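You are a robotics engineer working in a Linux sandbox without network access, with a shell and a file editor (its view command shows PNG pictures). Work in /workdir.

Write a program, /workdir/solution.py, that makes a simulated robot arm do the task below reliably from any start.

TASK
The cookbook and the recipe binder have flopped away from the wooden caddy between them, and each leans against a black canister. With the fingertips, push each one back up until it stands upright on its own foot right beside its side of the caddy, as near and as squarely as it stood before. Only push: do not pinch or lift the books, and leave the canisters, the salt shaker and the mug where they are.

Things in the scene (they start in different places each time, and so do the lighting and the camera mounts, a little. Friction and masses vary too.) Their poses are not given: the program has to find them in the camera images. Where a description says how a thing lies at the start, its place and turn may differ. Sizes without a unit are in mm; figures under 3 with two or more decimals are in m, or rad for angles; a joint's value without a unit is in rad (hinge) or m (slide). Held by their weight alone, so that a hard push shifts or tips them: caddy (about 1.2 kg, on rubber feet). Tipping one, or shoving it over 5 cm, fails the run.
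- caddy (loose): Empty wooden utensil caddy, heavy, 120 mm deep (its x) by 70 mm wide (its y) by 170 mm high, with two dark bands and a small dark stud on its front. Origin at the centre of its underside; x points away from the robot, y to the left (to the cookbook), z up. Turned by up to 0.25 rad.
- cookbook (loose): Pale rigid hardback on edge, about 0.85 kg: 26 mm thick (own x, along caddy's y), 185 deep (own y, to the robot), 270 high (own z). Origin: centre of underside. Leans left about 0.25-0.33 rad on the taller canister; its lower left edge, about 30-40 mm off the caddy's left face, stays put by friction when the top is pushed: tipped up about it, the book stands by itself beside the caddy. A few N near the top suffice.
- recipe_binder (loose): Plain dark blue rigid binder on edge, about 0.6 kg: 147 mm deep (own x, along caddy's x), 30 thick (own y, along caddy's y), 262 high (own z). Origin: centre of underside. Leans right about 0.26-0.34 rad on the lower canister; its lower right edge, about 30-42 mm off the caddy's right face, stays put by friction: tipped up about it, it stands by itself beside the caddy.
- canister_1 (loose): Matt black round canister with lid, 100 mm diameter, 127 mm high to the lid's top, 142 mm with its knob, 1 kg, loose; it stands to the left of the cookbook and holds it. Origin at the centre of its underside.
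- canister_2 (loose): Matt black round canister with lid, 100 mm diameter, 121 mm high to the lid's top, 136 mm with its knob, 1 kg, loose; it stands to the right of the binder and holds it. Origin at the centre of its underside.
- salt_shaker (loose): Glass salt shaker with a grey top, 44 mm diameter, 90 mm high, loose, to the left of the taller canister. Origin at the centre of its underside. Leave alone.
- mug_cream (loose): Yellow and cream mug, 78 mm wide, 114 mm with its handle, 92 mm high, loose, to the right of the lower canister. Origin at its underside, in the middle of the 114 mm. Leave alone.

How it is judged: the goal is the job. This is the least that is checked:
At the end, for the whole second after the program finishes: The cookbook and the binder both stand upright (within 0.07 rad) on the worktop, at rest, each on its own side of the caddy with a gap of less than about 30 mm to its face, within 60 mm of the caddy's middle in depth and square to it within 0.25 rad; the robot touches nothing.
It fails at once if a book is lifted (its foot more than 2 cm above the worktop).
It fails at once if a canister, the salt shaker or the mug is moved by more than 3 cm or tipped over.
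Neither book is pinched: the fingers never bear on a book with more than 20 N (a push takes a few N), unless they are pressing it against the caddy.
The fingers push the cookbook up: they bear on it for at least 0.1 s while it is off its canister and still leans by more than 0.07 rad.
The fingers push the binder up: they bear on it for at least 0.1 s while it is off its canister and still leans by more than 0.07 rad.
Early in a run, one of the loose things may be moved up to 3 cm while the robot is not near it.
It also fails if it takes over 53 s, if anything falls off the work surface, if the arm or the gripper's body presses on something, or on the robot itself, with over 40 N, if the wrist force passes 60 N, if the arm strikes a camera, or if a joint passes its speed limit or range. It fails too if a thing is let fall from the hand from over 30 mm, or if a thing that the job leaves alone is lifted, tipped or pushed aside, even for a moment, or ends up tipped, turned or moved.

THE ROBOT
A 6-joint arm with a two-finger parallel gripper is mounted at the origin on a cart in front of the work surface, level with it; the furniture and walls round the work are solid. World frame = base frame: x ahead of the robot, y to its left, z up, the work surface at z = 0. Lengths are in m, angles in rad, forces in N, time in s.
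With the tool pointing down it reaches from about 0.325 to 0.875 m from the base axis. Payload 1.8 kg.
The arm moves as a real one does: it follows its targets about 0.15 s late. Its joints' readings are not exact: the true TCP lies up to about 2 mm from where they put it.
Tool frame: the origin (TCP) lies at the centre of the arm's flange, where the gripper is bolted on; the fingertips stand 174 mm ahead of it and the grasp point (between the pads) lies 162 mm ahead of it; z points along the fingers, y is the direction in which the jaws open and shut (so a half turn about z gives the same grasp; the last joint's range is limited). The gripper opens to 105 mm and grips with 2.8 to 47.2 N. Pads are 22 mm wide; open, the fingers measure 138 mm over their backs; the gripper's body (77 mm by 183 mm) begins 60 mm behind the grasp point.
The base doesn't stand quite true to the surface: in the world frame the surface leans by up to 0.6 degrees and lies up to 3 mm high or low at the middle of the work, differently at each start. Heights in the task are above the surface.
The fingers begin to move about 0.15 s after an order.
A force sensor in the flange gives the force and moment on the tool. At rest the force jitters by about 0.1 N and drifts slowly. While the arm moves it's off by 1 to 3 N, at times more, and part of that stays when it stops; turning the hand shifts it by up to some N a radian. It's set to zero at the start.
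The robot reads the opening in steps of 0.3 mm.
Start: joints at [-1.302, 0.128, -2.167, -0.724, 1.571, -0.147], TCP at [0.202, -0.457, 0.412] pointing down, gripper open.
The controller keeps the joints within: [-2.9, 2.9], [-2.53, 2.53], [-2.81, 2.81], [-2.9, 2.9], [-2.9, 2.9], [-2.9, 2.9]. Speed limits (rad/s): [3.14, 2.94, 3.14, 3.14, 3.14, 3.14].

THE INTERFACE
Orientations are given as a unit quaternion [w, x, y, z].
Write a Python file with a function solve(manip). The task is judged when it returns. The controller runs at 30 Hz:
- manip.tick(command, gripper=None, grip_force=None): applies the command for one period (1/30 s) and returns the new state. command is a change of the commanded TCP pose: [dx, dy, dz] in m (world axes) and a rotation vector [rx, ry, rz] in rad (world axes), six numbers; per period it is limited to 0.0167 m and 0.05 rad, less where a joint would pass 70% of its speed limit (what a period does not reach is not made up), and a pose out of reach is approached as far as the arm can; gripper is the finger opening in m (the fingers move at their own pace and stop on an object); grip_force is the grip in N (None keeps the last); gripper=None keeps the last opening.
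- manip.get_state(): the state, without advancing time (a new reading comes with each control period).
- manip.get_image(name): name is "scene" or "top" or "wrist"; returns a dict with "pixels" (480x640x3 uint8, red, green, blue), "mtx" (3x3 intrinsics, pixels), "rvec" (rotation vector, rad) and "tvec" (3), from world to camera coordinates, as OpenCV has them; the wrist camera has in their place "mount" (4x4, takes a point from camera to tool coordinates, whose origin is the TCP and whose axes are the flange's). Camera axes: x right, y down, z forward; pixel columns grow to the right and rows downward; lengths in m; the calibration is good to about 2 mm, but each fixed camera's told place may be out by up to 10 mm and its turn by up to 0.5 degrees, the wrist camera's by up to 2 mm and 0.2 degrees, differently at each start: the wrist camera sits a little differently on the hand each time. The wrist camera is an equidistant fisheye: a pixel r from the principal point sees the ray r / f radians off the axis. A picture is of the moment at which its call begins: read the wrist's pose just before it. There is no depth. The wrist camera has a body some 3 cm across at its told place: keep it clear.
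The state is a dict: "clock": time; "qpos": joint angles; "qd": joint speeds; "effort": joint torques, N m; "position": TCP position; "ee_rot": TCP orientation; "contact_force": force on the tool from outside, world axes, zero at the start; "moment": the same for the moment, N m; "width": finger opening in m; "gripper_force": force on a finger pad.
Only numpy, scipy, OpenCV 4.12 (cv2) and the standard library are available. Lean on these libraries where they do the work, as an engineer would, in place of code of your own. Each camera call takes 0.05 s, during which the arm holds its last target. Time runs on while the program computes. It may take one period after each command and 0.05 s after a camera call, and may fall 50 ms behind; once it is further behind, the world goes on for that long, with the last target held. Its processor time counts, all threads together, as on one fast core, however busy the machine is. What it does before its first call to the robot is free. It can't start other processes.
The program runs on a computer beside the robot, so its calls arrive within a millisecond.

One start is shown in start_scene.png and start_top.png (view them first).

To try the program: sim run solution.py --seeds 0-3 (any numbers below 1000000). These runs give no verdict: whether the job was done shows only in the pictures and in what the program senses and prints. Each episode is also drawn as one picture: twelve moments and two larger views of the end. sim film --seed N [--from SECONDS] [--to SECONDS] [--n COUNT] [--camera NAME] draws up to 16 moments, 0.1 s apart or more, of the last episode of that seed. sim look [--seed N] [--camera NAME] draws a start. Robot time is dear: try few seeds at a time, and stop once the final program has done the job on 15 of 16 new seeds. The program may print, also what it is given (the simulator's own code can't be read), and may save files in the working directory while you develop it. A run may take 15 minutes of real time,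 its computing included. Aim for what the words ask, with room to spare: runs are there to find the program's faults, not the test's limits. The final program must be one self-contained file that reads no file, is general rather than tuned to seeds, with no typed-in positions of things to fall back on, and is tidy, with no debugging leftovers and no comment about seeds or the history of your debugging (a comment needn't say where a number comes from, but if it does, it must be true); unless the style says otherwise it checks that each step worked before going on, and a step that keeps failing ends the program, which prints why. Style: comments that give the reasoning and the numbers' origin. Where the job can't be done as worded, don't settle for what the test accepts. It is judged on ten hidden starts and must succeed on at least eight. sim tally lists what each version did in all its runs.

View /workdir/start_scene.png

View /workdir/start_top.png

```bash
cd /workdir; ls -la; sim --help; sim run --help; sim look --help; sim film --help; python3 -c "import cv2, scipy, numpy; print(cv2.__version__, scipy.__version__, numpy.__version__)"; nproc
```

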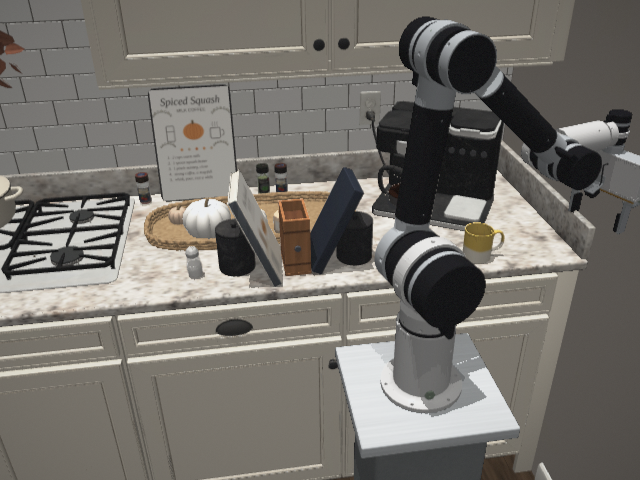

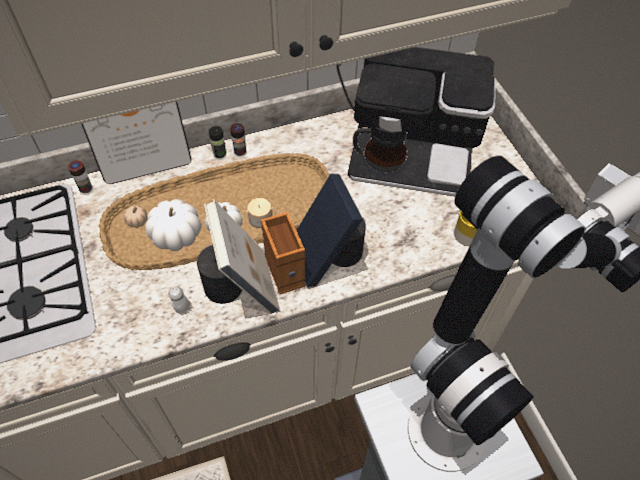

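```text
total 976
drwxr-xr-x  3 agent agent   4096 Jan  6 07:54 .
drwxr-xr-x 23 root  root    4096 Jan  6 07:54 ..
drwxr-xr-x  2 agent agent   4096 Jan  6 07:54 pics
-rw-r--r--  1 agent agent 419825 Jan  1  1970 start_scene.png
-rw-r--r--  1 agent agent 561864 Jan  1  1970 start_top.png
usage: sim [-h] {run,look,film,tally} ...

positional arguments:
  {run,look,film,tally}

options:
  -h, --help            show this help message and exit
usage: sim run [-h] [--seeds SEEDS] [--film] program

positional arguments:
  program

options:
  -h, --help     show this help message and exit
  --seeds SEEDS
  --film
usage: sim look [-h] [--seed SEED] [--camera CAMERA]

options:
  -h, --help       show this help message and exit
  --seed SEED
  --camera CAMERA
usage: sim film [-h] [--seed SEED] [--from START] [--to STOP] [--n N]
                [--camera CAMERA]

options:
  -h, --help       show this help message and exit
  --seed SEED
  --from START
  --to STOP
  --n N
  --camera CAMERA
4.12.0 1.16.1 2.3.5
4
```

```bash
cd /workdir; for s in 1 2 3; do sim look --seed $s; done; sim look --seed 1 --camera wrist; ls pics; sim tally
```

```text
picture: /workdir/pics/look_1.png
picture: /workdir/pics/look_2.png
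picture: /workdir/pics/look_3.png
picture: /workdir/pics/look_4.png
look_1.png
look_2.png
look_3.png
look_4.png
no runs yet
```

View /workdir/pics/look_1.png

View /workdir/pics/look_2.png

View /workdir/pics/look_3.png

View /workdir/pics/look_4.png

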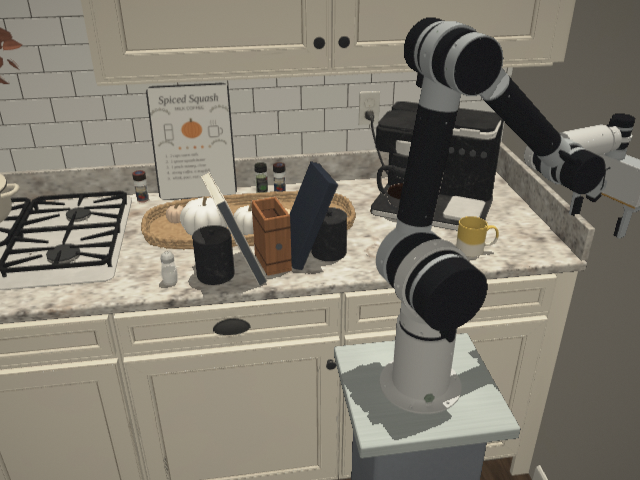

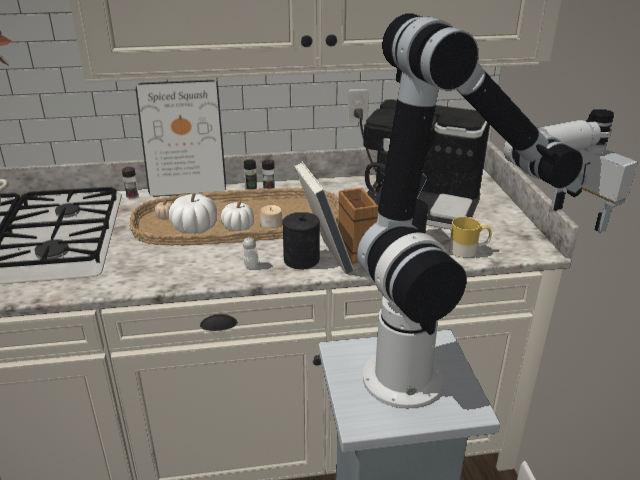

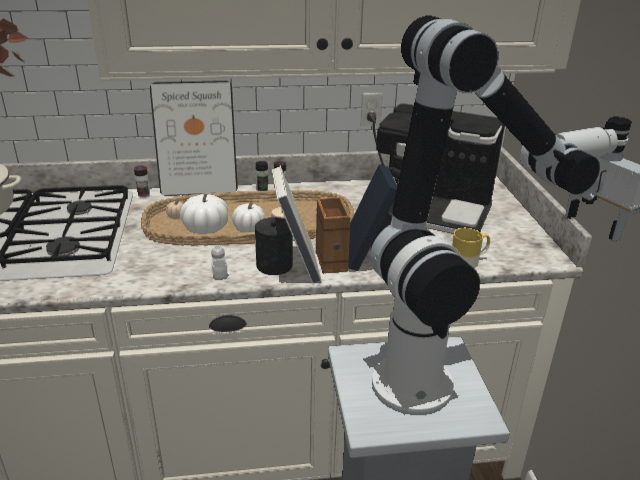

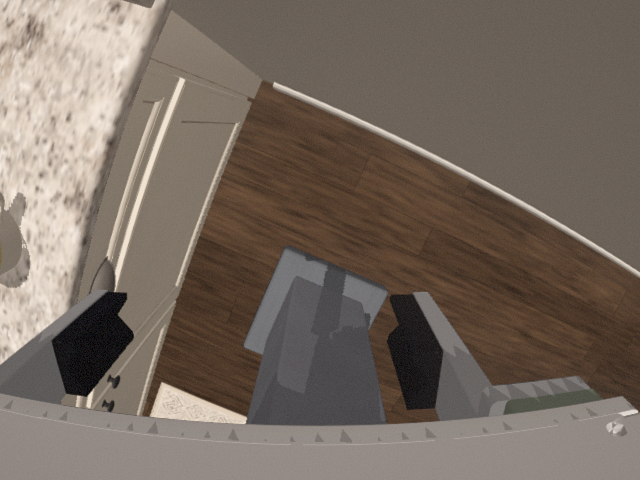

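```bash
cd /workdir; mkdir -p data; cat > probe0.py <<'E'
import numpy as np, pickle, time, os
def solve(manip):
    s=manip.get_state(); print(s)
    d={'state':s}
    for n in ('scene','top','wrist'):
        im=manip.get_image(n); d[n]=im
        print(n,{k:v for k,v in im.items() if k!='pixels'})
    pickle.dump(d,open('data/p0_%d.pkl'%len(os.listdir('data')),'wb'))
E
sim run probe0.py --seeds 2; ls data pics
```

```text
seed 2: ran (1.45 s)
  peaks (forces smoothed over 0.04 s; joint_speed as a share of its limit): {'wrist_N': 0.01, 'joint_speed': 0.0}
  printed:
    {'clock': 0.0, 'qpos': array([-1.30169278,  0.12880201, -2.16789383, -0.7237405 ,  1.57080058,
           -0.14669639]), 'qd': array([-0.00067328, -0.00067096,  0.00090224, -0.00012172,  0.00103821,
           -0.00168902]), 'effort': array([-8.23603005e-02, -2.53349691e+01,  1.27271560e+01, -3.31039695e+00,
           -6.50774346e-03, -1.23828930e-02]), 'position': array([ 0.20192147, -0.45719815,  0.41158386]), 'ee_rot': array([-7.16805993e-04,  8.37830589e-01, -5.45929244e-01, -8.07181171e-04]), 'contact_force': array([0., 0., 0.]), 'moment': array([-7.98820829e-05,  7.55978092e-04,  5.70078129e-04]), 'gripper_force': 0.0, 'width': 0.105375}
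    scene {'mtx': array([[628.59348403,   0.        , 321.41638789],
           [  0.        , 628.59348403, 242.80493423],
           [  0.        ,   0.        ,   1.        ]]), 'rvec': array([ 1.47873202, -1.73831892,  0.97627253]), 'tvec': array([0.18321883, 0.2810633 , 1.34552124])}
    top {'mtx': array([[614.99646151,   0.        , 319.04538664],
           [  0.        , 614.99646151, 238.83444181],
           [  0.        ,   0.        ,   1.        ]]), 'rvec': array([ 1.53265024, -2.23658071,  0.65502173]), 'tvec': array([0.2960738 , 0.40093444, 1.38928877])}
    wrist {'mtx': array([[435.3092287 ,   0.        , 319.13713402],
           [  0.        , 435.3092287 , 242.73122201],
           [  0.        ,   0.        ,   1.        ]]), 'mount': array([[-9.92969434e-05, -9.64582091e-01, -2.63782828e-01,
             7.26769549e-02],
           [ 9.99999990e-01, -6.92490253e-05, -1.23209585e-04,
             2.38115290e-02],
           [ 1.00579056e-04, -2.63782838e-01,  9.64582088e-01,
             2.01698442e-02],
           [ 0.00000000e+00,  0.00000000e+00,  0.00000000e+00,
             1.00000000e+00]])}
1 run
data:
p0_0.pkl

pics:
look_1.png
look_2.png
look_3.png
look_4.png
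```

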